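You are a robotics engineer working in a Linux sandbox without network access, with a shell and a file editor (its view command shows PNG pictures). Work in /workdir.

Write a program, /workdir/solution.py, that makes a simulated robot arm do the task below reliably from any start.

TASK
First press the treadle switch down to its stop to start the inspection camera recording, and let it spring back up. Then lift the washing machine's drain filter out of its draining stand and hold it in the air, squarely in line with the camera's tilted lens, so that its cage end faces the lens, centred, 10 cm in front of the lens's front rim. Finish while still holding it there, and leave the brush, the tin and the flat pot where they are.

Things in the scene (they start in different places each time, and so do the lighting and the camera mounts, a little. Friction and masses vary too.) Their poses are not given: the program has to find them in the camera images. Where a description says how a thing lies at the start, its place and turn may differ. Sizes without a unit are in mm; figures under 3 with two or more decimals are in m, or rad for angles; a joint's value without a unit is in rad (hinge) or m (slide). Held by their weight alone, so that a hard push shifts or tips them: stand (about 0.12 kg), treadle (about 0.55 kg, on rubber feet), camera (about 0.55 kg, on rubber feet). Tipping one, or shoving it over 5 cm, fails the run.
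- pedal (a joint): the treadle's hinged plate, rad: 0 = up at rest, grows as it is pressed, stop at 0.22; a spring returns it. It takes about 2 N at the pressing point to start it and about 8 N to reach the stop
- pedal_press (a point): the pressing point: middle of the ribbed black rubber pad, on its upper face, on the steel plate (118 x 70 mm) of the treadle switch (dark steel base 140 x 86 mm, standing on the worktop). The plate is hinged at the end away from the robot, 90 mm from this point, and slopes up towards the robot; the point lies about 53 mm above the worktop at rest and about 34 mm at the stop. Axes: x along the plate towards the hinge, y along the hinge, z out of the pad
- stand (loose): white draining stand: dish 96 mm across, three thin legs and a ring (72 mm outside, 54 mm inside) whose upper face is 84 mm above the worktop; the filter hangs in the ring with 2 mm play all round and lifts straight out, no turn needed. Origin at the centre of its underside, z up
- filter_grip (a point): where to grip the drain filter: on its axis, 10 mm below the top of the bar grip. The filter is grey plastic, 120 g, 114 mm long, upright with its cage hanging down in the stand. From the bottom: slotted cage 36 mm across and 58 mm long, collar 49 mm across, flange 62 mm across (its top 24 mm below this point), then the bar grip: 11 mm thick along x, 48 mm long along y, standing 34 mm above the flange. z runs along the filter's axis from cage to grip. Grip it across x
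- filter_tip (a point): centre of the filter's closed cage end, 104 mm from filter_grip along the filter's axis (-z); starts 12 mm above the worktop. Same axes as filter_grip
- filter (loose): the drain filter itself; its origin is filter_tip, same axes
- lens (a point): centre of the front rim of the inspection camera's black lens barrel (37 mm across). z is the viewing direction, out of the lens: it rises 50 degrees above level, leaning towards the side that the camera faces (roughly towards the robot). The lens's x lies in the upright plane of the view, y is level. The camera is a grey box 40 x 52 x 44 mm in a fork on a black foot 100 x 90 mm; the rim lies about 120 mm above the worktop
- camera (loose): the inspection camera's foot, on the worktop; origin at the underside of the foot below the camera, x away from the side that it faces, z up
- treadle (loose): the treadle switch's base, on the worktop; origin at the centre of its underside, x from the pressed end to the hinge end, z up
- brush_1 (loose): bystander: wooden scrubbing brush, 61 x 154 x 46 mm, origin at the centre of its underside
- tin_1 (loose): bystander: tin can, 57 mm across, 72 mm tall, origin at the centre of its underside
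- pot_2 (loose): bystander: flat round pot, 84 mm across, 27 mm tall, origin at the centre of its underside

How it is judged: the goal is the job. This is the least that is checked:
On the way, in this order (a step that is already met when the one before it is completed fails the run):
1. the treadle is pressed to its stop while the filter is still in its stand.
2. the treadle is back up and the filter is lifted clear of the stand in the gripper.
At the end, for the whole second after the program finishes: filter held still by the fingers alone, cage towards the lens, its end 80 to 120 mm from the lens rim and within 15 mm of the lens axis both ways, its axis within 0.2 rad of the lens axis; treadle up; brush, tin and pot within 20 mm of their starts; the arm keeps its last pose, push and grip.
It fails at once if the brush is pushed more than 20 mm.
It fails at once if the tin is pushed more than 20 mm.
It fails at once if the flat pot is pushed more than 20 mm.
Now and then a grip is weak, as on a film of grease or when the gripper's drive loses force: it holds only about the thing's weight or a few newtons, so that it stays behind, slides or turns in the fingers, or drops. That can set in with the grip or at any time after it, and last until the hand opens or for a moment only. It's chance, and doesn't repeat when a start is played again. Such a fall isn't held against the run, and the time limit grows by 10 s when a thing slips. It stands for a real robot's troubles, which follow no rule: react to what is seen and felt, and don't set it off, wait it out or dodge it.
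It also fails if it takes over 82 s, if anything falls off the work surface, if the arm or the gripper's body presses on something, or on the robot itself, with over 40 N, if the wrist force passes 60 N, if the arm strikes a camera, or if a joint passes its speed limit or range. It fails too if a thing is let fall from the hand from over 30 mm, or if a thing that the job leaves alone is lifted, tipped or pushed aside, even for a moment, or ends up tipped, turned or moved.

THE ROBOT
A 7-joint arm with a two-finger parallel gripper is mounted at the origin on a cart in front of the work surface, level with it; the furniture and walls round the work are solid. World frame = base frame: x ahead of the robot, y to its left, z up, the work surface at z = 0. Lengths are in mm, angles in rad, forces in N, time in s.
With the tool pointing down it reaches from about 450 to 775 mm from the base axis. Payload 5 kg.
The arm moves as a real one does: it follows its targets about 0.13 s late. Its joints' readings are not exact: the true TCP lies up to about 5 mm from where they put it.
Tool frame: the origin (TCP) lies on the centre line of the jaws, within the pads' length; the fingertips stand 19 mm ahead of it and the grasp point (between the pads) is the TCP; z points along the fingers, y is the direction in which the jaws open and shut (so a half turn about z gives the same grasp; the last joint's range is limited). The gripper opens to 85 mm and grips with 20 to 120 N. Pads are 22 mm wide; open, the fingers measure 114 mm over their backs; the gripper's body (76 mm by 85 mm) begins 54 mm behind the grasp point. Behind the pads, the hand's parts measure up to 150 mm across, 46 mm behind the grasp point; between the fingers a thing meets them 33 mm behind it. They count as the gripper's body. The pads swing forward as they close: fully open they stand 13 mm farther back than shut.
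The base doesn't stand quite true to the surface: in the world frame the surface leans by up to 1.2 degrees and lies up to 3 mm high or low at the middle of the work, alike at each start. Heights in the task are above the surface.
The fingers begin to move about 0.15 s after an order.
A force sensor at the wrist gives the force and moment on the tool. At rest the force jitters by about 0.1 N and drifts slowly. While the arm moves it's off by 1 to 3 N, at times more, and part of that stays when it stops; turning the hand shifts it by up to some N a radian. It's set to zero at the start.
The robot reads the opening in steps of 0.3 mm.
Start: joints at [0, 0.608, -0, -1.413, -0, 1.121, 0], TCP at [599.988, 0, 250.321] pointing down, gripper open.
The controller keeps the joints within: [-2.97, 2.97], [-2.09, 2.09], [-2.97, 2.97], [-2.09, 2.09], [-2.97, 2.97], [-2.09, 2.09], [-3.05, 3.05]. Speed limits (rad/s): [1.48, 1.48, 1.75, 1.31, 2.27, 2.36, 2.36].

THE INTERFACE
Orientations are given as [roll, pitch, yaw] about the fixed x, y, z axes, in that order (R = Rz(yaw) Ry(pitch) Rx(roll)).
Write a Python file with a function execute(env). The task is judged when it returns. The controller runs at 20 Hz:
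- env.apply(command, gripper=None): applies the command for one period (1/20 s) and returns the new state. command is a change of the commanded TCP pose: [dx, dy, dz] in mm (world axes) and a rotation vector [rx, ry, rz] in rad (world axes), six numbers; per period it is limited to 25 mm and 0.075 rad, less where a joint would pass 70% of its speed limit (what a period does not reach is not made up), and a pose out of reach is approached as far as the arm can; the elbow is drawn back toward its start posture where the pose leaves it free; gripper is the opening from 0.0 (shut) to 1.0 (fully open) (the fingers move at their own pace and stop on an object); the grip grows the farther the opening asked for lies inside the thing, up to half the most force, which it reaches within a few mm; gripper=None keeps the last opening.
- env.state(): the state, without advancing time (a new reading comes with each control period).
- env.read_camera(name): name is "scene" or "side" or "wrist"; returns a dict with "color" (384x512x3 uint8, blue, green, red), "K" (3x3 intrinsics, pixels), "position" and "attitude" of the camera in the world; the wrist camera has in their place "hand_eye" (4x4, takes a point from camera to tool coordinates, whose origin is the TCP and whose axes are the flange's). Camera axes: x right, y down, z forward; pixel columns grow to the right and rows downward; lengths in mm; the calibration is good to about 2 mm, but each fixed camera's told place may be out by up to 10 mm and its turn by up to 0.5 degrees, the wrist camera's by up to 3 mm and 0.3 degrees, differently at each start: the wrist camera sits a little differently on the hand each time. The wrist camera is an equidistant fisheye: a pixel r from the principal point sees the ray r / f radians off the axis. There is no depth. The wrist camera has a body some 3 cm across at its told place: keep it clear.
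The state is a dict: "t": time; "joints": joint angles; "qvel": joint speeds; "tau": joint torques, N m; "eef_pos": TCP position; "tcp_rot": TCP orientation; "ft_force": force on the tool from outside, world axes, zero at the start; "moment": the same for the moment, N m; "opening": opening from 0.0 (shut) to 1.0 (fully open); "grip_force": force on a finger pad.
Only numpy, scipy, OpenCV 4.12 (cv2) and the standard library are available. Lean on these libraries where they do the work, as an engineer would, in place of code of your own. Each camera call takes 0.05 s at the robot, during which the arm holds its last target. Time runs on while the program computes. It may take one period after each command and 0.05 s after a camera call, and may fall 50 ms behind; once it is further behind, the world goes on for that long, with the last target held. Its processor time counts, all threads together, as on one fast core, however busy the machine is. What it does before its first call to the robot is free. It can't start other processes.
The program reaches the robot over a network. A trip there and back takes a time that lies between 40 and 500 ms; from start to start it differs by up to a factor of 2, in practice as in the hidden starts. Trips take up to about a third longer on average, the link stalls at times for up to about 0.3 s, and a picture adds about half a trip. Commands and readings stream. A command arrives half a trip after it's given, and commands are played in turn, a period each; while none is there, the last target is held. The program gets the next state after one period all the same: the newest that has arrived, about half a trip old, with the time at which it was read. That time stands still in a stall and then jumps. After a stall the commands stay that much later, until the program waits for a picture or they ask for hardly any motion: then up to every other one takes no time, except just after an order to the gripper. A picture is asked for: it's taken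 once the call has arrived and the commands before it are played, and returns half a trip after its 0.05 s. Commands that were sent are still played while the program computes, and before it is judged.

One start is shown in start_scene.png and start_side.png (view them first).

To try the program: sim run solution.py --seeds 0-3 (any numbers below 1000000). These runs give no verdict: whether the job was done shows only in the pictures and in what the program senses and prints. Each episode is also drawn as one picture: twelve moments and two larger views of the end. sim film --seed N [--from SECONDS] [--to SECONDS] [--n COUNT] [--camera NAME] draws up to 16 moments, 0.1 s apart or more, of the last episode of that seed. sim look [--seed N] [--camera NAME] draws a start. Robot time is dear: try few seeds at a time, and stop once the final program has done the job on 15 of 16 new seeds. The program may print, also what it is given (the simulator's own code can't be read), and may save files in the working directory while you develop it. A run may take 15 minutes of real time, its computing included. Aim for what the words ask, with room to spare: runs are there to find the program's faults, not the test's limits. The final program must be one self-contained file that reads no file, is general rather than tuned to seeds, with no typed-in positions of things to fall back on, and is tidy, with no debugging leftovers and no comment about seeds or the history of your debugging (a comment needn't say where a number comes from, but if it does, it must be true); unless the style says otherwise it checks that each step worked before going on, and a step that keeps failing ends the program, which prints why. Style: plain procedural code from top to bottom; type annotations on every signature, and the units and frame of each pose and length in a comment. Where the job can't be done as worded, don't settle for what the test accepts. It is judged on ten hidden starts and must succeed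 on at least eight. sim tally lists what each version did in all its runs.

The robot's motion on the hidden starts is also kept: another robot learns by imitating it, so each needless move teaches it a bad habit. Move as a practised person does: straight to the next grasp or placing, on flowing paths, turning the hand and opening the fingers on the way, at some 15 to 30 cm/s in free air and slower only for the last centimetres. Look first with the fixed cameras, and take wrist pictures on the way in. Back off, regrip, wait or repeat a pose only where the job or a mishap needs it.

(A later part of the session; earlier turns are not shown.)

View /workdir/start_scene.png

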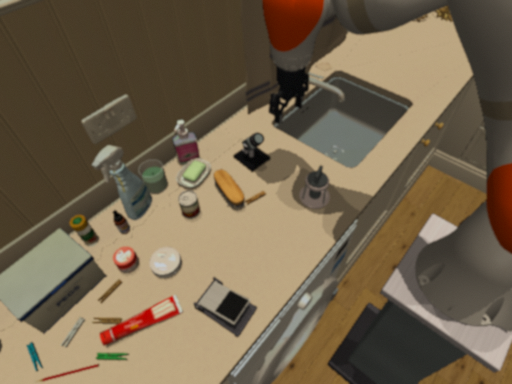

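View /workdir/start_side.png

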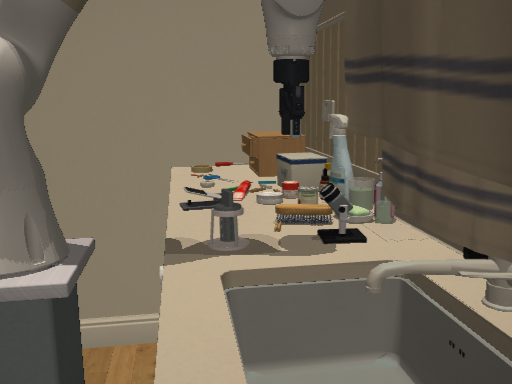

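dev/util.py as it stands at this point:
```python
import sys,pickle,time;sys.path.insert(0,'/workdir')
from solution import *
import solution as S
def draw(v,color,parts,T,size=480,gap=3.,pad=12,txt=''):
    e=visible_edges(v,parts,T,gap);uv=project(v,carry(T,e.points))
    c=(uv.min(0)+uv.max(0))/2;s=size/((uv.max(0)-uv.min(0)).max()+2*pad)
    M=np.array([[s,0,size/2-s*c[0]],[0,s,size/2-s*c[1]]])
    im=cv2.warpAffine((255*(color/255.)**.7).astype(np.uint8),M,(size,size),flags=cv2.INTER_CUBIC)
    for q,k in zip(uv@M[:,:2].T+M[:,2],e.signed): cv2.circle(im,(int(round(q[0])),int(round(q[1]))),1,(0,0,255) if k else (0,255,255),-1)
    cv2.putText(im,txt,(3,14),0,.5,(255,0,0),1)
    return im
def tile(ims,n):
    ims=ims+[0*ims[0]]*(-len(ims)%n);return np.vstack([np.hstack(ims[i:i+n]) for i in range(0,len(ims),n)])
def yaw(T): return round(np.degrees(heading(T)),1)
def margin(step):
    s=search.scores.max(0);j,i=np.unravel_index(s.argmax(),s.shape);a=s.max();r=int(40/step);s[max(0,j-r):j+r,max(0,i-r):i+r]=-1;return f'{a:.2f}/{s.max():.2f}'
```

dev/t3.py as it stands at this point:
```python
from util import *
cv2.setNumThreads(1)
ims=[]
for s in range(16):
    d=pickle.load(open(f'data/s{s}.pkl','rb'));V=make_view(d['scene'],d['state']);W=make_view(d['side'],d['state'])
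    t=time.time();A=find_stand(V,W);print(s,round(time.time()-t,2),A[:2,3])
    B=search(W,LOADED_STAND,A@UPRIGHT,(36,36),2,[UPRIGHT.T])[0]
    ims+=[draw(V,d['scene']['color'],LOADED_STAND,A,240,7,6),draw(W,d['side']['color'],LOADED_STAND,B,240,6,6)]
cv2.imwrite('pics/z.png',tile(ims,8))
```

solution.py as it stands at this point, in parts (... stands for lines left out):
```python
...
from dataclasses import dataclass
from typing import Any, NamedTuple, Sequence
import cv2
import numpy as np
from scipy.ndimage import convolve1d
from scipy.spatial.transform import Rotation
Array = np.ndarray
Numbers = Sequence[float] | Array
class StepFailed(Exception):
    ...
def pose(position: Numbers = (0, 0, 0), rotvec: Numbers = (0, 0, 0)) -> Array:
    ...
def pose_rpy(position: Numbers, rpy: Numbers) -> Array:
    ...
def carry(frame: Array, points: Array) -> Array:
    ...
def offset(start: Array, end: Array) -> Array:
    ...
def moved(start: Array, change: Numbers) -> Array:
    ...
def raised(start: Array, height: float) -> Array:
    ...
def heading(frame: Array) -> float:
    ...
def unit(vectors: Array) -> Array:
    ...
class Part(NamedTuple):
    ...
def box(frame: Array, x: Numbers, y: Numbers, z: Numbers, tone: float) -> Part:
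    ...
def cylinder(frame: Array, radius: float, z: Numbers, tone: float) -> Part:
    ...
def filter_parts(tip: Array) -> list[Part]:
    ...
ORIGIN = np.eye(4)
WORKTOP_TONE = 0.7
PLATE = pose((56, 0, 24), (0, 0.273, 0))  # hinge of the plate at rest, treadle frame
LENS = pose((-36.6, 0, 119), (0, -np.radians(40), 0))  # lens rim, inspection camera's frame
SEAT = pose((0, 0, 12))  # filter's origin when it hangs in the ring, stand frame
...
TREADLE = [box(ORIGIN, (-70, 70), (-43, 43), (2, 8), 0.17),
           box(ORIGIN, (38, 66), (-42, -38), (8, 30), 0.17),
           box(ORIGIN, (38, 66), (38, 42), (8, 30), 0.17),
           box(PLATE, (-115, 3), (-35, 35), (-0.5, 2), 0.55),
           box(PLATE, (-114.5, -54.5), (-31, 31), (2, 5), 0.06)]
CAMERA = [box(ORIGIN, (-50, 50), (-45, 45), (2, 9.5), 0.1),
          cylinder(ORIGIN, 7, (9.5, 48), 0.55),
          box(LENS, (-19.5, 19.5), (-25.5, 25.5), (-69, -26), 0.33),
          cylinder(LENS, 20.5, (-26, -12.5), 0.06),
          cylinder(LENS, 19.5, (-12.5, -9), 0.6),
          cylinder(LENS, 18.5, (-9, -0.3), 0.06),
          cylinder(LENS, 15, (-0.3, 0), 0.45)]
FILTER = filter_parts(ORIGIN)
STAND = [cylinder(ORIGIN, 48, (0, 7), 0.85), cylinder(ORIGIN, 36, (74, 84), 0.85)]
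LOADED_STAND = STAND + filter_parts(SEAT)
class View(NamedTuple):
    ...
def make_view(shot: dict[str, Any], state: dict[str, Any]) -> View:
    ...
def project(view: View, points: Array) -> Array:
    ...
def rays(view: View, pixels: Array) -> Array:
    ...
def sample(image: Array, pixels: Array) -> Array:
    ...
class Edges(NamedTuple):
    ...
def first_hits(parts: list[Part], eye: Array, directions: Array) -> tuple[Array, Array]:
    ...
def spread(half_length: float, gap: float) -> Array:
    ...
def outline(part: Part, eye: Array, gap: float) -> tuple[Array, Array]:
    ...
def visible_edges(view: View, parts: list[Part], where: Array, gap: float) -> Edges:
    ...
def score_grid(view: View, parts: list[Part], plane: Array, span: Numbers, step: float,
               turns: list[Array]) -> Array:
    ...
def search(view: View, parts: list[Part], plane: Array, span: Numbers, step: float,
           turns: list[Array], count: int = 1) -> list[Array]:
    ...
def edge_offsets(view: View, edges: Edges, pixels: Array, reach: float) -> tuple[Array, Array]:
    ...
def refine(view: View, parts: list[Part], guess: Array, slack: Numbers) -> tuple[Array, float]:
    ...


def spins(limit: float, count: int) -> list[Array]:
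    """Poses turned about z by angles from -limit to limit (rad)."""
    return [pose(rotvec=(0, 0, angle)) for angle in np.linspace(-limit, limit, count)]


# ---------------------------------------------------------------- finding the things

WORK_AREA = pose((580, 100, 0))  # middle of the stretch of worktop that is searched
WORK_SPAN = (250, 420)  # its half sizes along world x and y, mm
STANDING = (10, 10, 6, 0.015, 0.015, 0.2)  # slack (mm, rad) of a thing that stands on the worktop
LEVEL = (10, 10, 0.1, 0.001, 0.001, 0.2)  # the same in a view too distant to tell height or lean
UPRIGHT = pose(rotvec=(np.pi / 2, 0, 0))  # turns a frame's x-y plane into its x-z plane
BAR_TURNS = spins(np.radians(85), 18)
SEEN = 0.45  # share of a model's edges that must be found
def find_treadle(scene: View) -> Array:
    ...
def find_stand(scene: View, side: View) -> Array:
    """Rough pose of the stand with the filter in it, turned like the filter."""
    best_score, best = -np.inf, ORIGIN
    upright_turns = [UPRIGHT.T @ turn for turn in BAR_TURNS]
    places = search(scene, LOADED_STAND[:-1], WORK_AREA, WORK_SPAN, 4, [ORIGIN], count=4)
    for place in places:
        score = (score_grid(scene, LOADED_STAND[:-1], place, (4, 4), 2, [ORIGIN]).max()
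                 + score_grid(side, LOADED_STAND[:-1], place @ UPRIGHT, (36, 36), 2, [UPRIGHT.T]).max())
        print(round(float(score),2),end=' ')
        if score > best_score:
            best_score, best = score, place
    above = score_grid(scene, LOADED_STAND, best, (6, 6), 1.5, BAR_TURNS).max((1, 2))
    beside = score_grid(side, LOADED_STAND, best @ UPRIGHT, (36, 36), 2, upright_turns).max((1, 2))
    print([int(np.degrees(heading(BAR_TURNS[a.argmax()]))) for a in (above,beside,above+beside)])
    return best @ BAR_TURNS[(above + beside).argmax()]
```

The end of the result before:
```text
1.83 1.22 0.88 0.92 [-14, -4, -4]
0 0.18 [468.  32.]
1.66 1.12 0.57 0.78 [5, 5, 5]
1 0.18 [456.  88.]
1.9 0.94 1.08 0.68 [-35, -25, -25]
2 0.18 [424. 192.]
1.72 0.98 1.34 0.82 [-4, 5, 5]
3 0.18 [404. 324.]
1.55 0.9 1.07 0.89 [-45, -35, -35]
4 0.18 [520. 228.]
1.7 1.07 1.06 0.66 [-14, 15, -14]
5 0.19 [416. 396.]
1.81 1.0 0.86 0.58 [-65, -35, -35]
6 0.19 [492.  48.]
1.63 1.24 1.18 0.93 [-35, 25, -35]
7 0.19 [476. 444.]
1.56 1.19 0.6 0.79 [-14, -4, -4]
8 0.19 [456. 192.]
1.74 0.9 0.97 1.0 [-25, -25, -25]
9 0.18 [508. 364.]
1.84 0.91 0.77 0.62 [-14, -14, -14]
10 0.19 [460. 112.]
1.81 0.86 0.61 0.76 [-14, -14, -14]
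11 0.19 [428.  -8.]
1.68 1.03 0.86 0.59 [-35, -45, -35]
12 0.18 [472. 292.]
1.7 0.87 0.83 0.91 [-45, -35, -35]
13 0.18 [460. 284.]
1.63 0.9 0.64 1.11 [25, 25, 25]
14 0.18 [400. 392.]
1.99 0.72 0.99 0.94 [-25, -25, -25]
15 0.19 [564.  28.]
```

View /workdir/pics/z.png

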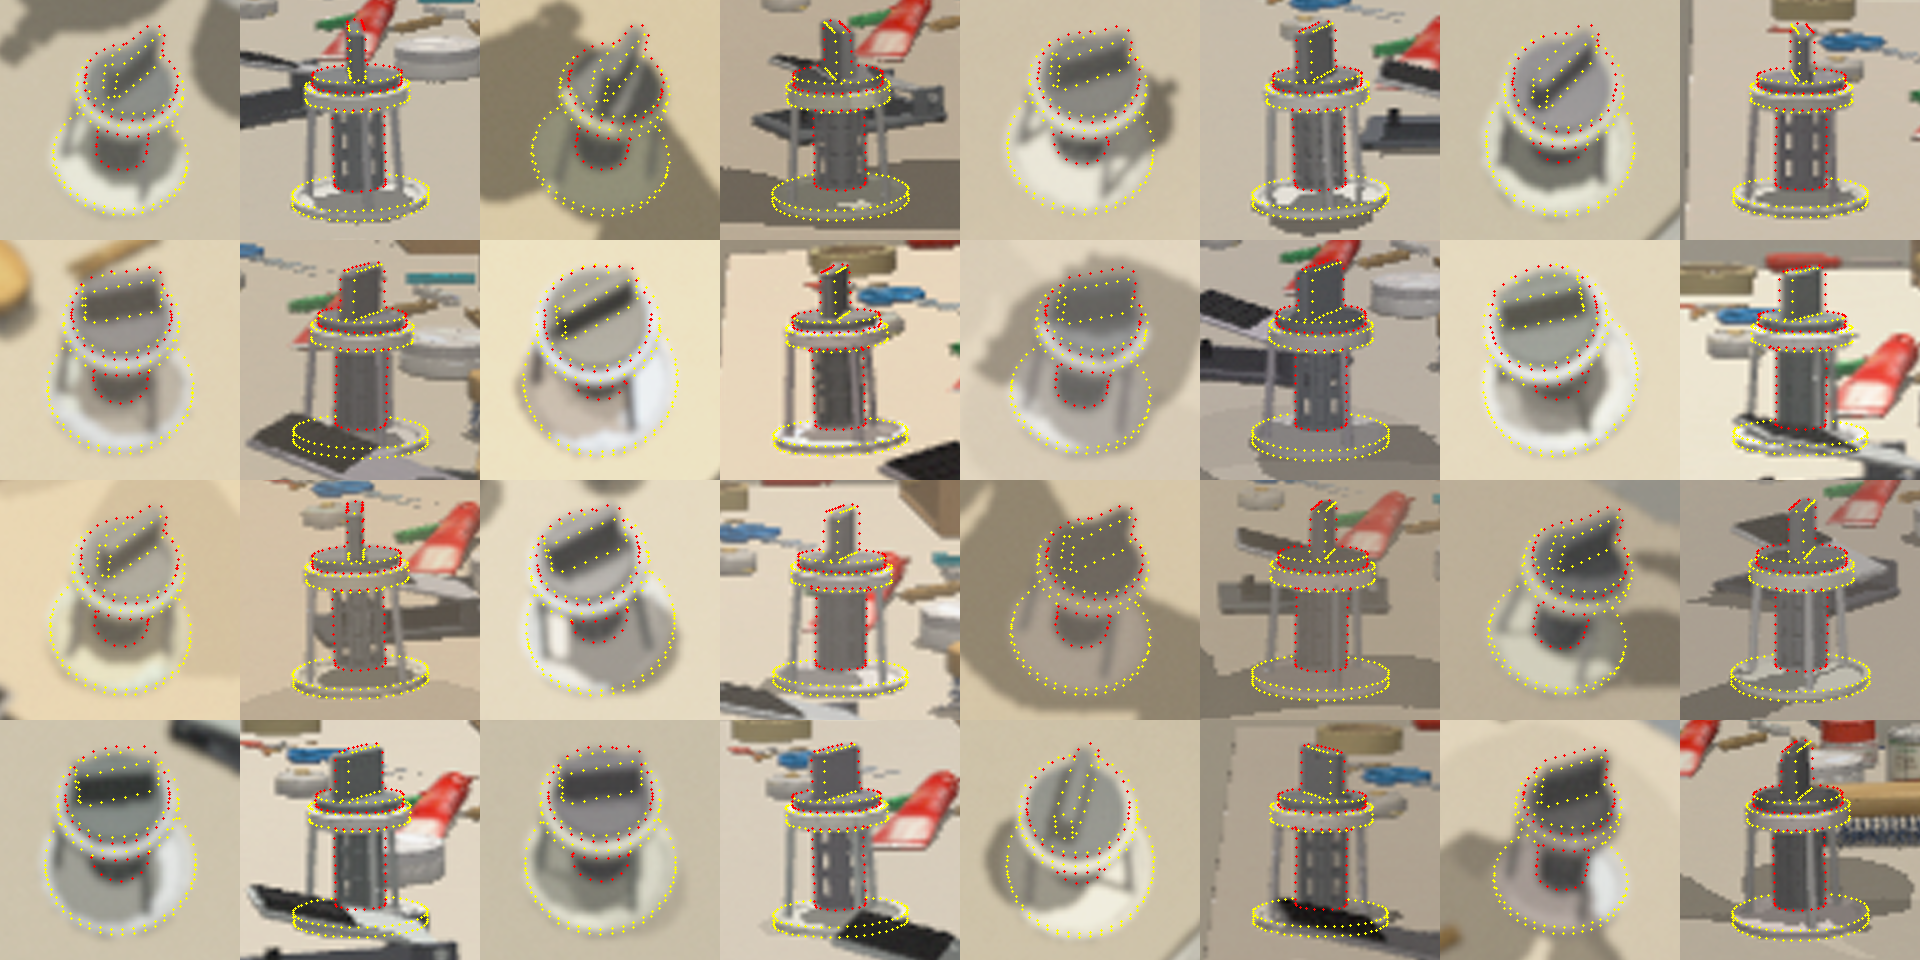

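```bash
cd /workdir; python - <<'E'
s=open('solution.py').read()
s=s.replace("        print(round(float(score),2),end=' ')\n","").replace("    print([int(np.degrees(heading(BAR_TURNS[a.argmax()]))) for a in (above,beside,above+beside)])\n","")
s=s.replace('''# ---------------------------------------------------------------- finding the things
''','''# ---------------------------------------------------------------- finding the things
''')
s+='''

def find_camera(scene: View, wrist: View) -> Array:
    """Pose of the inspection camera: from the wrist picture, or roughly from the scene's."""
    below_wrist = pose((*wrist.frame[:2, 3], 0))
    for view, area, span, slack in ((wrist, below_wrist, (152, 200), STANDING), (scene, WORK_AREA, WORK_SPAN, LEVEL)):
        camera, found = refine(view, CAMERA, search(view, CAMERA, area, span, 4, spins(0.8, 11))[0], slack)
        if found > SEEN:
            return camera
    raise StepFailed("the inspection camera is not to be seen")


def find_near(wrist: View, parts: list[Part], rough: Array, turns: list[Array]) -> tuple[Array, float]:
    """Exact pose of a standing thing near the pose `rough`, and the share of its edges found."""
    level = pose(rough[:3, 3], (0, 0, heading(rough)))
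    return refine(wrist, parts, search(wrist, parts, level, (36, 36), 2, turns)[0], STANDING)


def find_held_filter(wrist: View, expected: Array) -> tuple[Array, float]:
    """Pose of the filter, which may have slid or swung between the pads, and the share found."""
    jaw_plane = expected @ pose((0, 0, GRIP_HEIGHT), (0, np.pi / 2, 0))  # its z is the jaws' direction
    swings = [turn @ np.linalg.inv(jaw_plane) @ expected for turn in spins(0.9, 19)]
    guess = search(wrist, FILTER, jaw_plane, (24, 24), 2, swings)[0]
    return refine(wrist, FILTER, guess, (3, 6, 6, 0.1, 0.015, 0.01))


# ---------------------------------------------------------------- moving the arm

PERIOD = 0.05
FREE_SPEED = 260.0  # mm/s, of the TCP and of the wrist centre
TURN_SPEED = 1.1  # rad/s
SHOULDER = np.array([0, 0, 360.0])  # mm, world
WRIST = np.array([0, 0, -280.0])  # wrist centre, mm, tool frame
FINGERTIP = 19.0  # mm along the tool's z
JAW_SPAN = 85.0  # mm at opening 1

Leg = tuple[Array, float]  # TCP pose to pass, and speed (mm/s) on the way to it


@dataclass
class Arm:
    env: Any
    target: Array  # commanded TCP pose
    state: dict[str, Any]  # newest reading


def tcp(arm: Arm) -> Array:
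    """Measured TCP pose."""
    return pose_rpy(arm.state["eef_pos"], arm.state["tcp_rot"])


def command(arm: Arm, target: Array, opening: float | None = None) -> None:
    """Send the TCP pose for one period."""
    arm.state = arm.env.apply(offset(arm.target, target), opening)
    arm.target = target


def reach_margin(target: Array) -> float:
    """How far (mm) a TCP pose is from folding or stretching the elbow to its limit."""
    distance = np.linalg.norm(carry(target, WRIST) - SHOULDER)
    return float(min(distance - 412, 810 - distance))


def plan(start: Array, legs: list[Leg]) -> list[Array]:
    """TCP poses, one per period, through the legs, with rounded corners and gentle ends."""
    corners = [start] + [end for end, _ in legs]
    times = [0.0]
    for begin, (end, speed) in zip(corners, legs):
        change = offset(begin, end)
        wrist_travel = np.linalg.norm(carry(end, WRIST) - carry(begin, WRIST))
        times.append(times[-1] + max(np.linalg.norm(change[:3]) / speed, wrist_travel / FREE_SPEED,
                                     np.linalg.norm(change[3:]) / TURN_SPEED, PERIOD))
    window = np.hanning(11)[1:-1]
    ticks = PERIOD * np.arange(-3, np.ceil(times[-1] / PERIOD) + 5)
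    changes = np.array([offset(start, corner) for corner in corners])
    path = np.array([np.interp(ticks, times, column) for column in changes.T])
    return [moved(start, change) for change in convolve1d(path, window / window.sum(), mode="nearest").T]


def move(arm: Arm, legs: list[Leg], opening: float | None = None) -> None:
    for target in plan(arm.target, legs):
        command(arm, target, opening)


def look(arm: Arm, name: str = "wrist") -> View:
    """Take a picture once the arm has caught up with its target."""
    for _ in range(2):
        command(arm, arm.target)
    shot = arm.env.read_camera(name)
    arm.state = arm.env.state()
    if np.abs(arm.state["qvel"]).max() < 0.02:
        arm.target = tcp(arm)  # forget any motion that the controller's limits cut off
    return make_view(shot, arm.state)


def pointing_down(position: Numbers, yaw: float) -> Array:
    """TCP pose at a world position (mm) with the fingers straight down, turned by `yaw` (rad)."""
    return pose_rpy(position, (np.pi, 0, yaw))


# ---------------------------------------------------------------- pressing the treadle

PRESS_POINT = np.array([-90, 0, 5.5])  # mm, plate frame
STROKE = 19.6  # mm that the pressing point sinks from rest to the stop
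STOP_FORCE = 12.0  # N; the spring alone gives about 8
LEAD = 0.8  # mm that the command may run ahead of the reading near the stop, which is stiff


def touch_pose(treadle: Array, yaw: float) -> Array:
    """TCP pose at which the shut fingertips' near edge touches the pressing point."""
    skew = yaw - heading(treadle)
    edge = 11 * abs(np.cos(skew)) + 6 * abs(np.sin(skew))  # mm from the tips' middle, towards the robot
    return pointing_down(carry(treadle @ PLATE, PRESS_POINT) + edge * treadle[:3, 0] + (0, 0, FINGERTIP), yaw)


def press_to_stop(arm: Arm, touch: Array, towards_hinge: Array) -> float | None:
    """Press from above until the stop is felt; the TCP's world height (mm) at first contact.

    Readings come late, so the command never goes lower than the stop could be, judged from the
    lowest height known to be free, and beyond that only by LEAD at a time.
    """
    start, touch_z = arm.target, touch[2, 3]
    over = offset(start, touch) * (1, 1, 0, 1, 1, 1)
    height = free_z = start[2, 3]
    contact_z, speed, rest_force = None, 0.0, arm.state["ft_force"][2]
    for _ in range(int(10 / PERIOD)):
        z, push = arm.state["eef_pos"][2], arm.state["ft_force"][2] - rest_force
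        if contact_z is None and arm.state["grip_force"] > 0.2 and z < touch_z + 10:
            contact_z = max((z + free_z) / 2, free_z - 0.8)
        if contact_z is None:
            free_z = min(free_z, z)
            floor = free_z - STROKE if free_z < touch_z + 8 else touch_z + 8 - STROKE
        elif push > 2 * STOP_FORCE or (push > STOP_FORCE and z < contact_z - STROKE + 3):
            return contact_z
        else:
            floor = min(contact_z - STROKE - 0.3, z - LEAD)
        if z < touch_z - STROKE - 10:
            break
        speed = min(speed + 40, 190, 30 + 4 * max(0.0, height - touch_z - 5), 8 * max(0.0, height - floor))
        height -= speed * PERIOD
        share = np.clip((start[2, 3] - height) / (start[2, 3] - touch_z - 12), 0, 1)
        arc = -0.2 * max(0.0, touch_z - height) * towards_hinge  # the pad swings out as it sinks
        drop = np.r_[arc[:2], height - start[2, 3], 0, 0, 0]
        command(arm, moved(start, over * share * (2 - share) + drop), 0.0)
    return None


# ---------------------------------------------------------------- handling the filter

GRIP_HEIGHT = 108.0  # mm from the cage end; a little high on the bar, for the slanted pads
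# TCP pose in the filter's frame. The hand leans along the bar by as much as the lens leans from
# upright, so that it ends pointing down: in line with the lens, the elbow would fold too far.
GRASP = pose((0, 0, GRIP_HEIGHT), (-np.radians(40), 0, 0)) @ pointing_down((0, 0, 0), np.pi / 2)
STAND_OFF = pose((0, 0, -70))  # where the hand takes its picture, mm, tool frame at the grasp
SHOWN = pose((0, 0, 100), (0, 0, -np.pi / 2))  # the filter's goal, mm, lens frame
HALF_TURN = pose(rotvec=(0, 0, np.pi))
READY = 0.45  # opening before the grasp


def handy_side(stand: Array) -> Array:
    """The stand's pose or its half turn, whichever gives the better grasp of the bar."""
    def cost(choice: Array) -> float:
        grasp = choice @ SEAT @ GRASP
        return abs(heading(grasp)) + 0.1 * max(0.0, 45 - reach_margin(grasp))
    return min((stand, stand @ HALF_TURN), key=cost)


def execute(env: Any) -> None:
    state = env.state()
    arm = Arm(env, pose_rpy(state["eef_pos"], state["tcp_rot"]), state)
    scene, side, wrist = (make_view(env.read_camera(name), state) for name in ("scene", "side", "wrist"))
    treadle, stand, camera = find_treadle(scene), handy_side(find_stand(scene, side)), find_camera(scene, wrist)

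    yaw = heading(stand @ SEAT @ GRASP) / 2
    move(arm, [(raised(touch_pose(treadle, yaw), 80), FREE_SPEED)], 0.0)
    t0=treadle
    treadle, found = find_near(look(arm), TREADLE, treadle, spins(0.1, 3))
    print('treadle',arm.state['t'],found,offset(t0,treadle).round(2))
    touch=touch_pose(treadle, yaw)
    contact = press_to_stop(arm, touch, treadle[:3, 0])
    print('press',arm.state['t'],contact,touch[2,3],arm.state['eef_pos'][2],arm.target[2,3],arm.state['ft_force'])
    view_pose = stand @ SEAT @ GRASP @ STAND_OFF
    path = plan(arm.target, [(raised(touch, 3), 90), (raised(moved(touch, 0.15 * offset(touch, view_pose)), 70), FREE_SPEED), (view_pose, FREE_SPEED)])
    for target in path:
        command(arm, target, READY if target[2, 3] > touch[2, 3] + 30 else None)
    s0=stand
    stand, found = find_near(look(arm), LOADED_STAND, stand, spins(0.5, 9))
    print('stand',arm.state['t'],found,offset(s0,stand).round(2))
    grasp = stand @ SEAT @ GRASP
    move(arm, [(grasp @ pose((0, 0, -28)), 150), (grasp, 70)])
    for _ in range(40):
        command(arm, arm.target, 0.0)
        if arm.state["grip_force"] > 40:
            break
    print('grip',arm.state['t'],arm.state['grip_force'],arm.state['opening']*85)
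    in_hand = np.linalg.inv(GRASP)
    move(arm, [(raised(grasp, 25), 110), (raised(grasp, 115), 220), (camera @ LENS @ SHOWN @ GRASP, FREE_SPEED)])
    for _ in range(3):
        view = look(arm)
        held, f1 = find_held_filter(view, tcp(arm) @ in_hand)
        c0=camera
        camera, f2 = find_near(view, CAMERA, camera, [ORIGIN])
        in_hand = np.linalg.inv(tcp(arm)) @ held
        miss = offset(held, camera @ LENS @ SHOWN)
        print('show',arm.state['t'],round(f1,2),round(f2,2),miss.round(2),'cam',offset(c0,camera).round(2),'hand',offset(np.linalg.inv(GRASP),in_hand).round(2),arm.state['grip_force'],arm.state['opening']*85)
        if f1<SEEN or np.linalg.norm(miss[3:])>.3 or np.linalg.norm(miss[:3]) < 4 and np.linalg.norm(miss[3:]) < 0.04:
            break
        move(arm, [(camera @ LENS @ SHOWN @ np.linalg.inv(in_hand), 100)])
'''
open('solution.py','w').write(s)
E
cat > dev/logged.py <<'E'
import sys,pickle,traceback,numpy as np
sys.path.insert(0,'/workdir')
np.set_printoptions(suppress=True,linewidth=200)
import solution as S
class W:
    def __init__(s,e): s.e=e;s.log=[];s.shots=[]
    def state(s): return s.e.state()
    def apply(s,c,g=None):
        st=s.e.apply(c,g);s.log.append((np.array(c),g,st));return st
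    def read_camera(s,n):
        d=s.e.read_camera(n);s.shots.append((n,d,s.e.state(),len(s.log)));return d
def execute(env):
    w=W(env);fits=[];ref=S.refine
    def refine(view,parts,guess,slack):
        r=ref(view,parts,guess,slack);fits.append((len(w.shots)-1,[tuple(p) for p in parts],r[0],r[1],view.fisheye));return r
    S.refine=refine
    try: S.execute(w)
    except Exception: traceback.print_exc(file=sys.stdout)
    S.refine=ref
    key=f"{w.shots[0][1]['position'][0]:.3f}";print('KEY',key)
    pickle.dump((w.log,w.shots,fits),open(f'/workdir/data/run_{key}.pkl','wb'))
E
cat > dev/run.sh <<'E'
cd /workdir; sim run ${2:-dev/logged.py} --seeds $1 > dev/last.log; cat dev/last.log >> dev/all.log; grep -v KEY dev/last.log
python - <<'P'
import re,os
for b in re.split(r'\n(?=seed \d+:)',open('dev/last.log').read()):
    m=re.match(r'seed (\d+):.*?KEY (\S+)',b,re.S)
    if m: os.rename(f'data/run_{m[2]}.pkl',f'data/r{m[1]}.pkl')
P
E
bash dev/run.sh 0-2
```

```text
seed 0: ran (13.92 s, 0.48 s of it while the program computed)
  peaks (forces smoothed over 0.04 s; joint_speed as a share of its limit): {'wrist_N': 17.86, 'joint_speed': 0.31}
  printed:
    treadle 3.525 0.9387699017259401 [ 5.69  3.78  2.25  0.01 -0.01  0.02]
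    press 5.625 73.61744450238788 74.5602211770678 54.000031410336526 53.43106360578494 [-6.21476984 -1.66703296 12.35787267]
    stand 7.9167 0.7800353356890464 [11.23  4.97  0.26  0.01 -0.    0.06]
    grip 9.6333 60.49396991729736 10.050702576112412
    show 12.4583 0.81 0.86 [ 0.6   1.82  0.27 -0.01  0.02 -0.01] cam [ 0.64  0.24  0.52 -0.    0.01 -0.01] hand [ 1.22  0.78 -1.09  0.    0.01 -0.  ] 59.779837131500244 10.050702576112412
seed 1: ran (15.67 s, 0.54 s of it while the program computed)
  peaks (forces smoothed over 0.04 s; joint_speed as a share of its limit): {'wrist_N': 29.45, 'joint_speed': 0.42}
  printed:
    treadle 3.9833 0.8369718507453349 [-3.33  1.94  0.83  0.01 -0.02  0.02]
    press 6.0417 72.55790625941131 72.98028101766494 53.71797303076109 52.66346383391485 [-3.99855492 -1.58105456 17.84313981]
    stand 9.075 0.758820902188477 [ 0.02 -1.58  0.35 -0.   -0.01  0.16]
    grip 10.9583 60.56848883628845 10.050702576112412
    show 14.1583 0.73 0.82 [-1.93 -1.5   2.77 -0.01  0.01 -0.  ] cam [ 0.8  -1.02 -0.07 -0.01 -0.   -0.  ] hand [ 3.07 -1.99  2.67  0.    0.01 -0.  ] 63.770424127578735 9.755093676814989
seed 2: ran (14.86 s, 0.54 s of it while the program computed)
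  peaks (forces smoothed over 0.04 s; joint_speed as a share of its limit): {'wrist_N': 16.29, 'joint_speed': 0.36}
  printed:
    treadle 3.875 0.9131824875824337 [ 2.64 -9.34  1.87  0.   -0.01  0.01]
    press 6.0333 74.6536368658356 74.26529782928637 55.271335654113926 54.71545701553045 [-5.18486847  0.62386318 13.62591868]
    stand 8.275 0.693527080581242 [  6.7  -12.74   1.27   0.01  -0.01  -0.07]
    grip 10.2583 61.16491913795471 9.755093676814989
    show 13.3583 0.85 0.83 [-0.35 -0.61  0.31 -0.    0.02 -0.  ] cam [ 1.33 -0.9   0.14  0.   -0.   -0.  ] hand [ 1.35  0.7   0.24 -0.    0.02  0.  ] 60.90616464614868 9.755093676814989
seed 0 drawn, picture: /workdir/pics/film_22_0.png
seed 1 drawn, picture: /workdir/pics/film_22_1.png
seed 2 drawn, picture: /workdir/pics/film_22_2.png
3 run
```

View /workdir/pics/film_22_1.png

```bash
cd /workdir; cat > dev/show.py <<'E'
from util import *
rows=[]
for s in sys.argv[1:]:
    log,shots,fits=pickle.load(open(f'data/r{s}.pkl','rb'))
    for i,(n,d,st,k) in enumerate(shots):
        if i<3: continue
        v=make_view(d,st);im=cv2.resize((255*(d['color']/255.)**.75).astype(np.uint8),None,fx=1.25,fy=1.25);txt=f"s{s} t={st['t']:.1f}"
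        for j,parts,T,q,fish in fits:
            if j==i and fish==v.fisheye:
                e=visible_edges(v,[Part(*p) for p in parts],T,4);txt+=f' {q:.2f}'
                for u in project(v,carry(T,e.points)): cv2.circle(im,(int(round(u[0]*1.25+.125)),int(round(u[1]*1.25+.125))),1,(0,0,255),-1)
        cv2.putText(im,txt,(3,470),0,.6,(0,255,255),1);rows.append(im)
cv2.imwrite('pics/z.png',tile(rows,3))
E
cat > dev/tr.py <<'E'
from util import *
np.set_printoptions(suppress=True,linewidth=200)
log,shots,fits=pickle.load(open(f'data/r{sys.argv[1]}.pkl','rb'))
p=shots[0][2]['eef_pos'].copy()
for c,g,s in log:
    p=p+c[:3]
    if float(sys.argv[2])<s['t']<float(sys.argv[3]): print(f"{s['t']:.2f}",p.round(1),g,s['eef_pos'].round(1),s['ft_force'].round(1),s['moment'].round(3),f"{s['opening']*85:.1f} {s['grip_force']:.1f}")
E
python dev/show.py 0 1 2; python dev/tr.py 1 4.7 7.3; python dev/tr.py 1 10 12
```

View /workdir/pics/z.png

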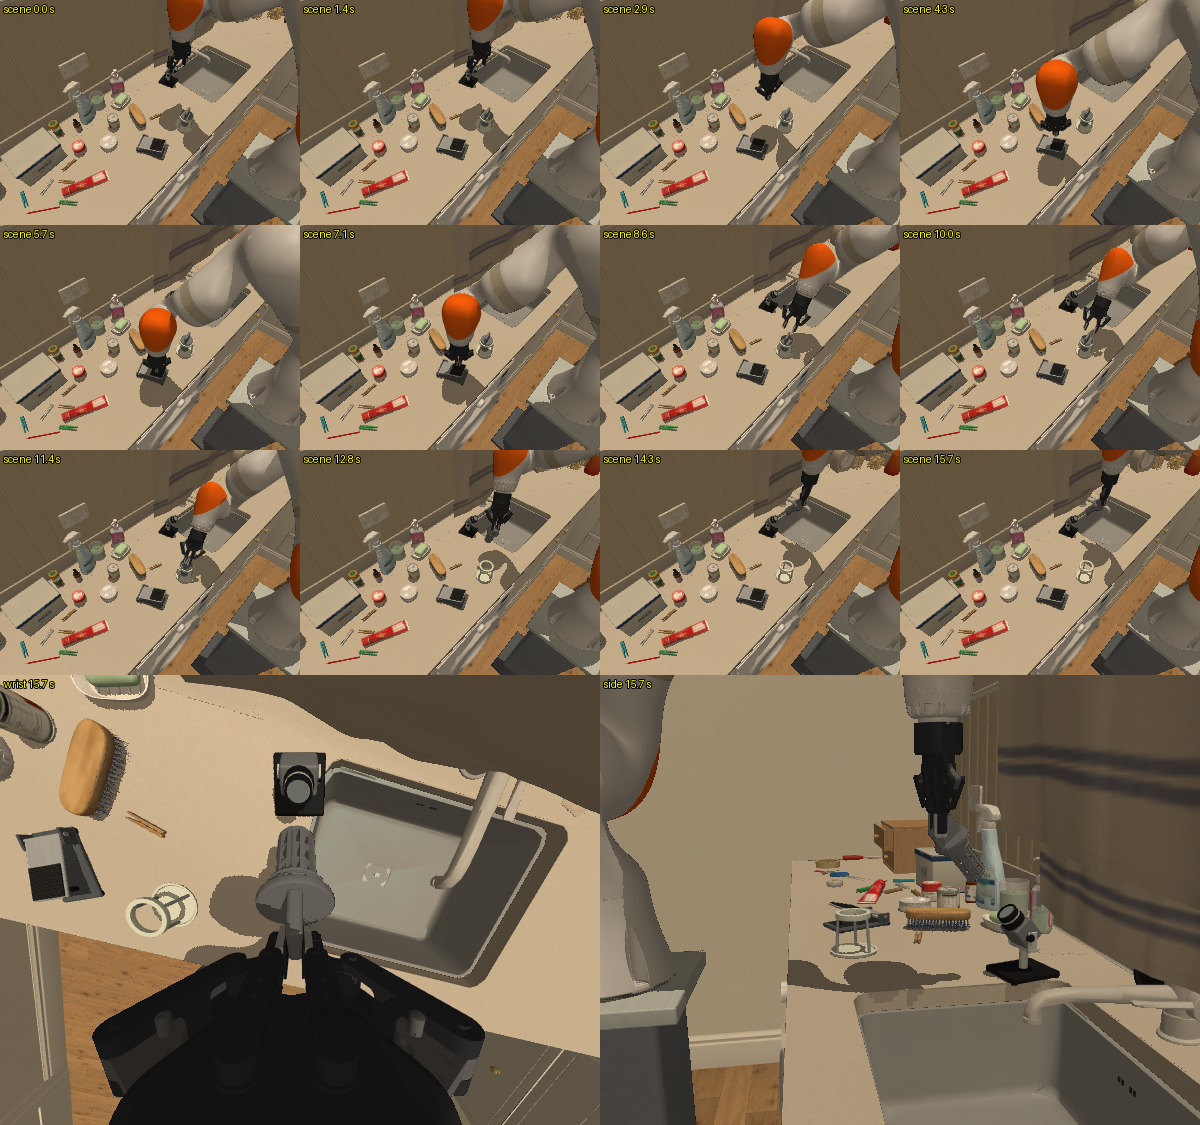

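```text
4.72 [461.  297.3  76.2] 0.0 [462.  297.2 112.7] [-0.2 -0.2 -0.3] [ 0.01   0.005 -0.014] 0.0 0.0
4.79 [461.  297.3  74.7] 0.0 [461.4 297.2 101.8] [-0.6 -0.  -1.9] [0.    0.012 0.001] 0.0 0.0
4.84 [461.  297.3  73.2] 0.0 [461.1 297.2  96.9] [-0.2  0.1 -0.3] [ 0.014  0.02  -0.011] 0.0 0.0
4.89 [460.8 297.2  71.7] 0.0 [461.1 297.3  92.9] [-0.4 -0.  -0.1] [ 0.001  0.007 -0.011] 0.0 0.0
4.94 [460.5 297.1  70.2] 0.0 [461.  297.3  89.2] [-0.1 -0.1  0. ] [-0.006  0.001  0.005] 0.0 0.0
5.00 [460.2 297.   68.7] 0.0 [461.  297.3  85.2] [-1.  -0.4  0.1] [ 0.003  0.001 -0.024] 0.0 0.0
5.05 [459.9 296.8  67.2] 0.0 [461.  297.3  82.4] [-1.   0.2 -0.2] [ 0.011  0.006 -0.003] 0.0 0.0
5.10 [459.7 296.7  65.7] 0.0 [461.  297.3  80.1] [-0.2  0.6 -0.3] [ 0.017 -0.001 -0.002] 0.0 0.0
5.15 [459.4 296.6  64.2] 0.0 [461.  297.3  78.1] [-0.3  0.2  0.5] [-0.009 -0.012 -0.008] 0.0 0.0
5.18 [459.1 296.5  62.7] 0.0 [461.  297.3  77. ] [-0.5  0.3  0.6] [-0.004 -0.002 -0.007] 0.0 0.0
5.23 [458.8 296.4  61.2] 0.0 [461.  297.3  75.4] [-0.2  1.   0.1] [ 0.004  0.001 -0.005] 0.0 0.0
5.30 [458.6 296.2  59.7] 0.0 [460.9 297.2  73.3] [-0.6 -0.1  0.3] [ 0.006  0.006 -0.008] 0.0 0.0
5.35 [458.3 296.1  58.2] 0.0 [460.7 297.2  71.8] [-1.7 -0.9  3.5] [-0.112  0.312  0.015] 0.0 1.5
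5.38 [458.  296.   56.7] 0.0 [460.5 297.1  71.1] [-2.4 -0.8  3.5] [-0.17   0.442  0.003] 0.0 1.6
5.42 [457.7 295.9  55.2] 0.0 [460.3 297.   69.6] [-2.1 -1.   4. ] [-0.153  0.385 -0.004] 0.0 1.8
5.47 [457.6 295.8  54.2] 0.0 [460.  296.9  68.1] [-3.2 -1.1  4.8] [-0.242  0.639  0.003] 0.0 2.1
5.53 [457.4 295.7  53.6] 0.0 [459.6 296.7  66.6] [-3.5 -1.3  5.8] [-0.291  0.794 -0.003] 0.0 2.4
5.58 [457.4 295.7  53.2] 0.0 [459.4 296.6  65.1] [-2.1 -0.8  5.7] [-0.216  0.518 -0.003] 0.0 2.5
5.63 [457.3 295.7  53. ] 0.0 [459.1 296.5  63.3] [-3.4 -0.9  6.4] [-0.268  0.686 -0.013] 0.0 2.8
5.68 [457.3 295.7  52.8] 0.0 [458.8 296.4  61.8] [-3.8 -1.   6.6] [-0.297  0.769 -0.006] 0.0 3.1
5.74 [457.3 295.7  52.8] 0.0 [458.4 296.2  60.1] [-4.2 -1.1  7.5] [-0.31   0.824 -0.002] 0.0 3.4
5.80 [457.3 295.7  52.7] 0.0 [458.1 296.1  58.4] [-3.9 -1.5  7.7] [-0.31   0.828  0.003] 0.0 3.7
5.85 [457.3 295.7  52.7] 0.0 [457.9 296.   56.9] [-3.9 -1.3  7.9] [-0.28   0.781 -0.017] 0.0 3.9
5.90 [457.3 295.7  52.7] 0.0 [457.7 295.9  55.6] [-3.8 -0.6  8. ] [-0.243  0.697 -0.026] 0.0 4.1
5.93 [457.3 295.7  52.7] 0.0 [457.6 295.8  55. ] [-3.3 -0.6  8.2] [-0.207  0.639 -0.015] 0.0 4.1
5.98 [457.3 295.7  52.7] 0.0 [457.4 295.8  54.2] [-3.8 -0.9  8.5] [-0.184  0.576 -0.025] 0.0 4.3
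6.04 [457.3 295.7  52.6] 0.0 [457.4 295.8  53.7] [-4.  -1.6 17.8] [-0.347  0.815 -0.029] 0.0 8.8
6.09 [457.3 295.7  52.7] None [457.4 295.8  53.5] [-4.8 -1.9 22.2] [-0.486  1.011 -0.029] 0.0 11.1
6.14 [457.4 295.7  53.1] None [457.4 295.8  53.4] [-5.5 -2.3 25. ] [-0.554  1.114 -0.019] 0.0 12.4
6.19 [457.5 295.8  54.1] None [457.4 295.8  53.4] [-5.7 -2.5 26.5] [-0.603  1.196 -0.03 ] 0.0 13.2
6.22 [457.8 295.9  55.9] None [457.4 295.8  53.3] [-5.9 -2.5 27.4] [-0.62   1.22  -0.026] 0.0 13.6
6.28 [458.2 296.1  58.5] None [457.4 295.8  53.3] [-6.2 -2.7 28.2] [-0.633  1.25  -0.031] 0.0 13.9
6.33 [458.8 296.2  62.1] None [457.4 295.8  53.3] [-6.4 -2.5 28.5] [-0.65   1.261 -0.04 ] 0.0 14.2
6.38 [459.3 296.2  66.5] None [457.4 295.8  53.3] [-6.4 -2.7 28.7] [-0.662  1.278 -0.025] 0.0 14.3
6.43 [459.9 295.6  71.9] None [457.4 295.8  53.3] [-6.2 -2.5 29.1] [-0.676  1.292 -0.029] 0.0 14.3
6.48 [460.4 294.1  78.4] None [457.4 295.8  53.3] [-6.2 -2.8 28.1] [-0.667  1.267 -0.027] 0.0 14.0
6.53 [460.7 291.6  86. ] None [457.4 295.8  53.4] [-6.1 -2.6 24.9] [-0.637  1.228 -0.029] 0.0 12.5
6.58 [460.8 288.2  94.7] None [457.4 295.8  53.7] [-5.2 -1.8 18.3] [-0.497  1.028 -0.021] 0.0 9.1
6.62 [460.9 284.1 104.2] 0.45 [457.5 295.8  54.3] [-3.1 -0.9  7.7] [-0.263  0.629 -0.016] 0.0 4.1
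6.70 [460.9 279.5 114.2] 0.45 [457.8 295.9  56.7] [-3.9 -1.8  7. ] [-0.24   0.619 -0.01 ] 0.0 3.6
6.74 [460.9 274.8 124.3] 0.45 [458.1 296.   58.9] [-2.6 -1.1  6.2] [-0.153  0.515 -0.02 ] 0.0 3.2
6.78 [460.9 269.9 133.8] 0.45 [458.5 296.1  61.6] [-1.9  1.1  4.3] [ 0.095  0.242 -0.007] 0.0 2.6
6.83 [460.8 264.6 142.3] 0.45 [459.2 296.1  65.8] [0.9 4.4 1.2] [ 0.7   -0.329 -0.031] -0.0 1.8
6.90 [460.8 258.9 149.2] 0.45 [459.9 295.2  72.8] [ 0.9  2.  -0.2] [ 0.303 -0.24  -0.018] -0.0 0.8
6.95 [460.8 252.6 154.1] 0.45 [460.1 293.4  79.2] [-1.8  1.3 -0.7] [ 0.033  0.014 -0.006] -0.0 0.0
6.99 [460.8 245.8 157.3] 0.45 [460.4 291.4  85.4] [-0.3  0.9 -1.1] [ 0.034 -0.018 -0.005] 0.0 0.0
7.04 [460.7 238.6 159.1] 0.45 [460.6 288.3  93.7] [ 0.1  1.3 -1.1] [ 0.029 -0.01  -0.013] 0.0 0.0
7.08 [460.7 231.2 160. ] 0.45 [460.8 285.8  99.7] [-0.7  1.1  0.1] [ 0.004 -0.013 -0.012] 0.0 0.0
7.12 [460.7 223.6 160.6] 0.45 [460.9 281.7 109.2] [-1.   1.3  0.7] [-0.011 -0.014 -0.014] 4.7 0.0
7.19 [460.6 216.  161.2] 0.45 [461.  275.6 122.1] [-0.7  0.7  0. ] [-0.042 -0.03  -0.003] 14.5 0.0
7.24 [460.6 208.5 161.7] 0.45 [461.1 270.7 131.2] [-0.9 -0.  -0.2] [-0.041 -0.022 -0.023] 21.9 0.0
7.27 [460.6 200.9 162.3] 0.45 [461.1 268.1 135.5] [-0.5 -0.6  0.7] [-0.053 -0.029 -0.007] 25.7 0.0
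10.03 [454.9  85.7 121.7] None [458.9  63.4 149.1] [-0.  -0.1 -0.7] [-0.696 -0.142 -0.02 ] 38.1 0.0
10.08 [454.7  86.3 120.9] None [458.6  67.  144.8] [ 0.6  0.2 -0.7] [-0.683 -0.156 -0.021] 38.1 0.0
10.13 [454.6  86.7 120.5] None [458.2  70.2 140.9] [ 0.2  0.  -0.4] [-0.681 -0.165 -0.016] 38.1 0.0
10.18 [454.6  86.8 120.4] None [457.7  73.  137.5] [-0.2  0.7 -0. ] [-0.694 -0.163 -0.013] 38.1 0.0
10.24 [454.6  86.8 120.3] None [457.2  75.9 133.8] [-0.7  0.1 -0.1] [-0.694 -0.146 -0.03 ] 38.1 0.0
10.29 [454.6  86.8 120.3] 0.0 [456.7  78.2 131. ] [ 0.2 -0.3 -0.4] [-0.683 -0.154 -0.017] 38.1 0.0
10.35 [454.6  86.8 120.3] 0.0 [456.1  80.6 128. ] [-0.6 -0.4 -0.3] [-0.691 -0.161 -0.011] 38.1 0.0
10.40 [454.6  86.8 120.3] 0.0 [455.6  82.5 125.7] [-0.5  0.2 -0.9] [-0.685 -0.155 -0.014] 38.1 0.0
10.46 [454.6  86.8 120.3] 0.0 [455.2  84.2 123.6] [-0.5  0.4 -0.4] [-0.688 -0.156 -0.003] 38.1 0.0
10.51 [454.6  86.8 120.3] 0.0 [454.9  85.2 122.3] [-0.2  0.2 -0.7] [-0.689 -0.157 -0.014] 38.1 0.0
10.55 [454.6  86.8 120.3] 0.0 [454.8  85.8 121.5] [-0.8  0.2 -1. ] [-0.683 -0.155 -0.014] 38.1 0.0
10.60 [454.6  86.8 120.3] 0.0 [454.7  86.3 120.9] [-0.3  0.2 -0.9] [-0.695 -0.164 -0.004] 38.1 0.0
10.64 [454.6  86.8 120.3] 0.0 [454.6  86.5 120.7] [-0.6 -0.2 -0.8] [-0.689 -0.156 -0.021] 38.1 0.0
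10.69 [454.6  86.8 120.3] 0.0 [454.6  86.7 120.5] [-0.7 -0.2 -0.7] [-0.684 -0.155 -0.003] 38.1 0.0
10.74 [454.6  86.8 120.3] 0.0 [454.6  86.7 120.4] [-0.4 -0.1 -0.5] [-0.69  -0.154 -0.017] 38.1 0.0
10.80 [454.6  86.8 120.3] 0.0 [454.6  86.8 120.4] [-0.7 -0.1 -0.6] [-0.691 -0.157  0.   ] 31.0 0.0
10.85 [454.6  86.8 120.3] 0.0 [454.6  86.8 120.3] [-0.6 -0.  -0.6] [-0.706 -0.158 -0.009] 23.6 0.0
10.91 [454.6  86.8 120.3] 0.0 [454.6  86.8 120.3] [-0.2 -0.2 -0.5] [-0.716 -0.11   0.028] 15.1 0.3
10.96 [454.6  86.8 120.3] 0.0 [454.6  86.8 120.4] [-1.  -1.1  4.2] [-0.382  0.037  0.112] 10.1 60.6
10.97 [454.6  86.8 120.4] None [454.6  86.8 120.4] [-1.  -0.9  2.5] [-0.479 -0.015  0.078] 10.1 60.4
11.03 [454.6  86.8 120.9] None [454.6  86.8 120.4] [-0.7 -0.8  3.3] [-0.36  -0.015  0.058] 10.1 60.4
11.08 [454.6  86.8 122.1] None [454.6  86.8 120.4] [-1.  -0.8  3.5] [-0.362 -0.016  0.063] 10.1 60.4
11.13 [454.6  86.8 124.3] None [454.6  86.8 120.4] [-0.5 -0.1  2.4] [-0.354 -0.119 -0.034] 10.1 60.3
11.21 [454.6  86.8 127.7] None [454.6  86.8 120.4] [-0.4 -0.2 -1.1] [-0.74  -0.201 -0.008] 10.3 29.5
11.26 [454.6  86.8 132.2] None [454.6  86.8 120.4] [-0.6 -0.1  0.2] [-0.574 -0.169 -0.011] 10.6 18.1
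11.31 [454.6  86.8 138.1] None [454.6  86.8 120.4] [-0.6 -0.3  0.3] [-0.566 -0.154 -0.014] 10.6 16.8
11.36 [454.6  86.8 145.1] None [454.6  86.8 120.4] [-0.5 -0.1 -0.2] [-0.624 -0.198 -0.016] 10.6 16.5
11.41 [454.6  86.8 153.3] None [454.6  86.8 120.4] [-0.5 -0.2 -2.2] [-0.839 -0.211 -0.012] 10.6 16.3
11.46 [454.6  86.8 162.6] None [454.6  86.8 120.7] [-0.6 -0.3 -2. ] [-0.844 -0.188 -0.017] 10.6 16.1
11.51 [454.6  86.8 172.7] None [454.5  86.8 121.4] [-0.3 -0.5 -2.5] [-0.843 -0.2   -0.012] 10.6 15.6
11.56 [454.6  86.8 183.4] None [454.5  86.8 122.8] [-0.9 -0.  -2.3] [-0.833 -0.195 -0.004] 10.6 14.7
11.61 [454.6  86.8 194.3] None [454.5  86.8 125.2] [-0.9 -0.3 -4.2] [-1.01  -0.24  -0.032] 9.8 60.7
11.66 [454.7  86.5 204.9] None [454.5  86.8 128.6] [-1.1 -0.7 -3. ] [-0.896 -0.203 -0.022] 9.8 63.6
11.70 [455.2  85.5 214.7] None [454.5  86.8 132.4] [-1.3 -0.1 -3.7] [-0.899 -0.194 -0.009] 9.8 63.6
11.75 [456.2  83.3 223.1] None [454.6  86.8 138. ] [-0.8 -0.  -3. ] [-0.896 -0.194 -0.022] 9.8 63.6
11.80 [457.9  79.7 229.7] None [454.6  86.8 144.7] [-0.7  0.2 -3. ] [-0.886 -0.203 -0.018] 9.8 63.6
11.83 [460.3  74.5 234.5] None [454.6  86.8 149.9] [-0.7 -0.4 -1.8] [-0.905 -0.2   -0.014] 9.8 63.6
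11.88 [463.4  68.  237.6] None [454.7  86.8 158.5] [-1.2  0.7 -2. ] [-0.89  -0.201 -0.017] 9.8 63.6
11.95 [466.8  60.6 239.6] None [454.7  86.8 171.3] [-0.2 -0.2 -2. ] [-0.88  -0.197 -0.016] 9.8 63.6
```

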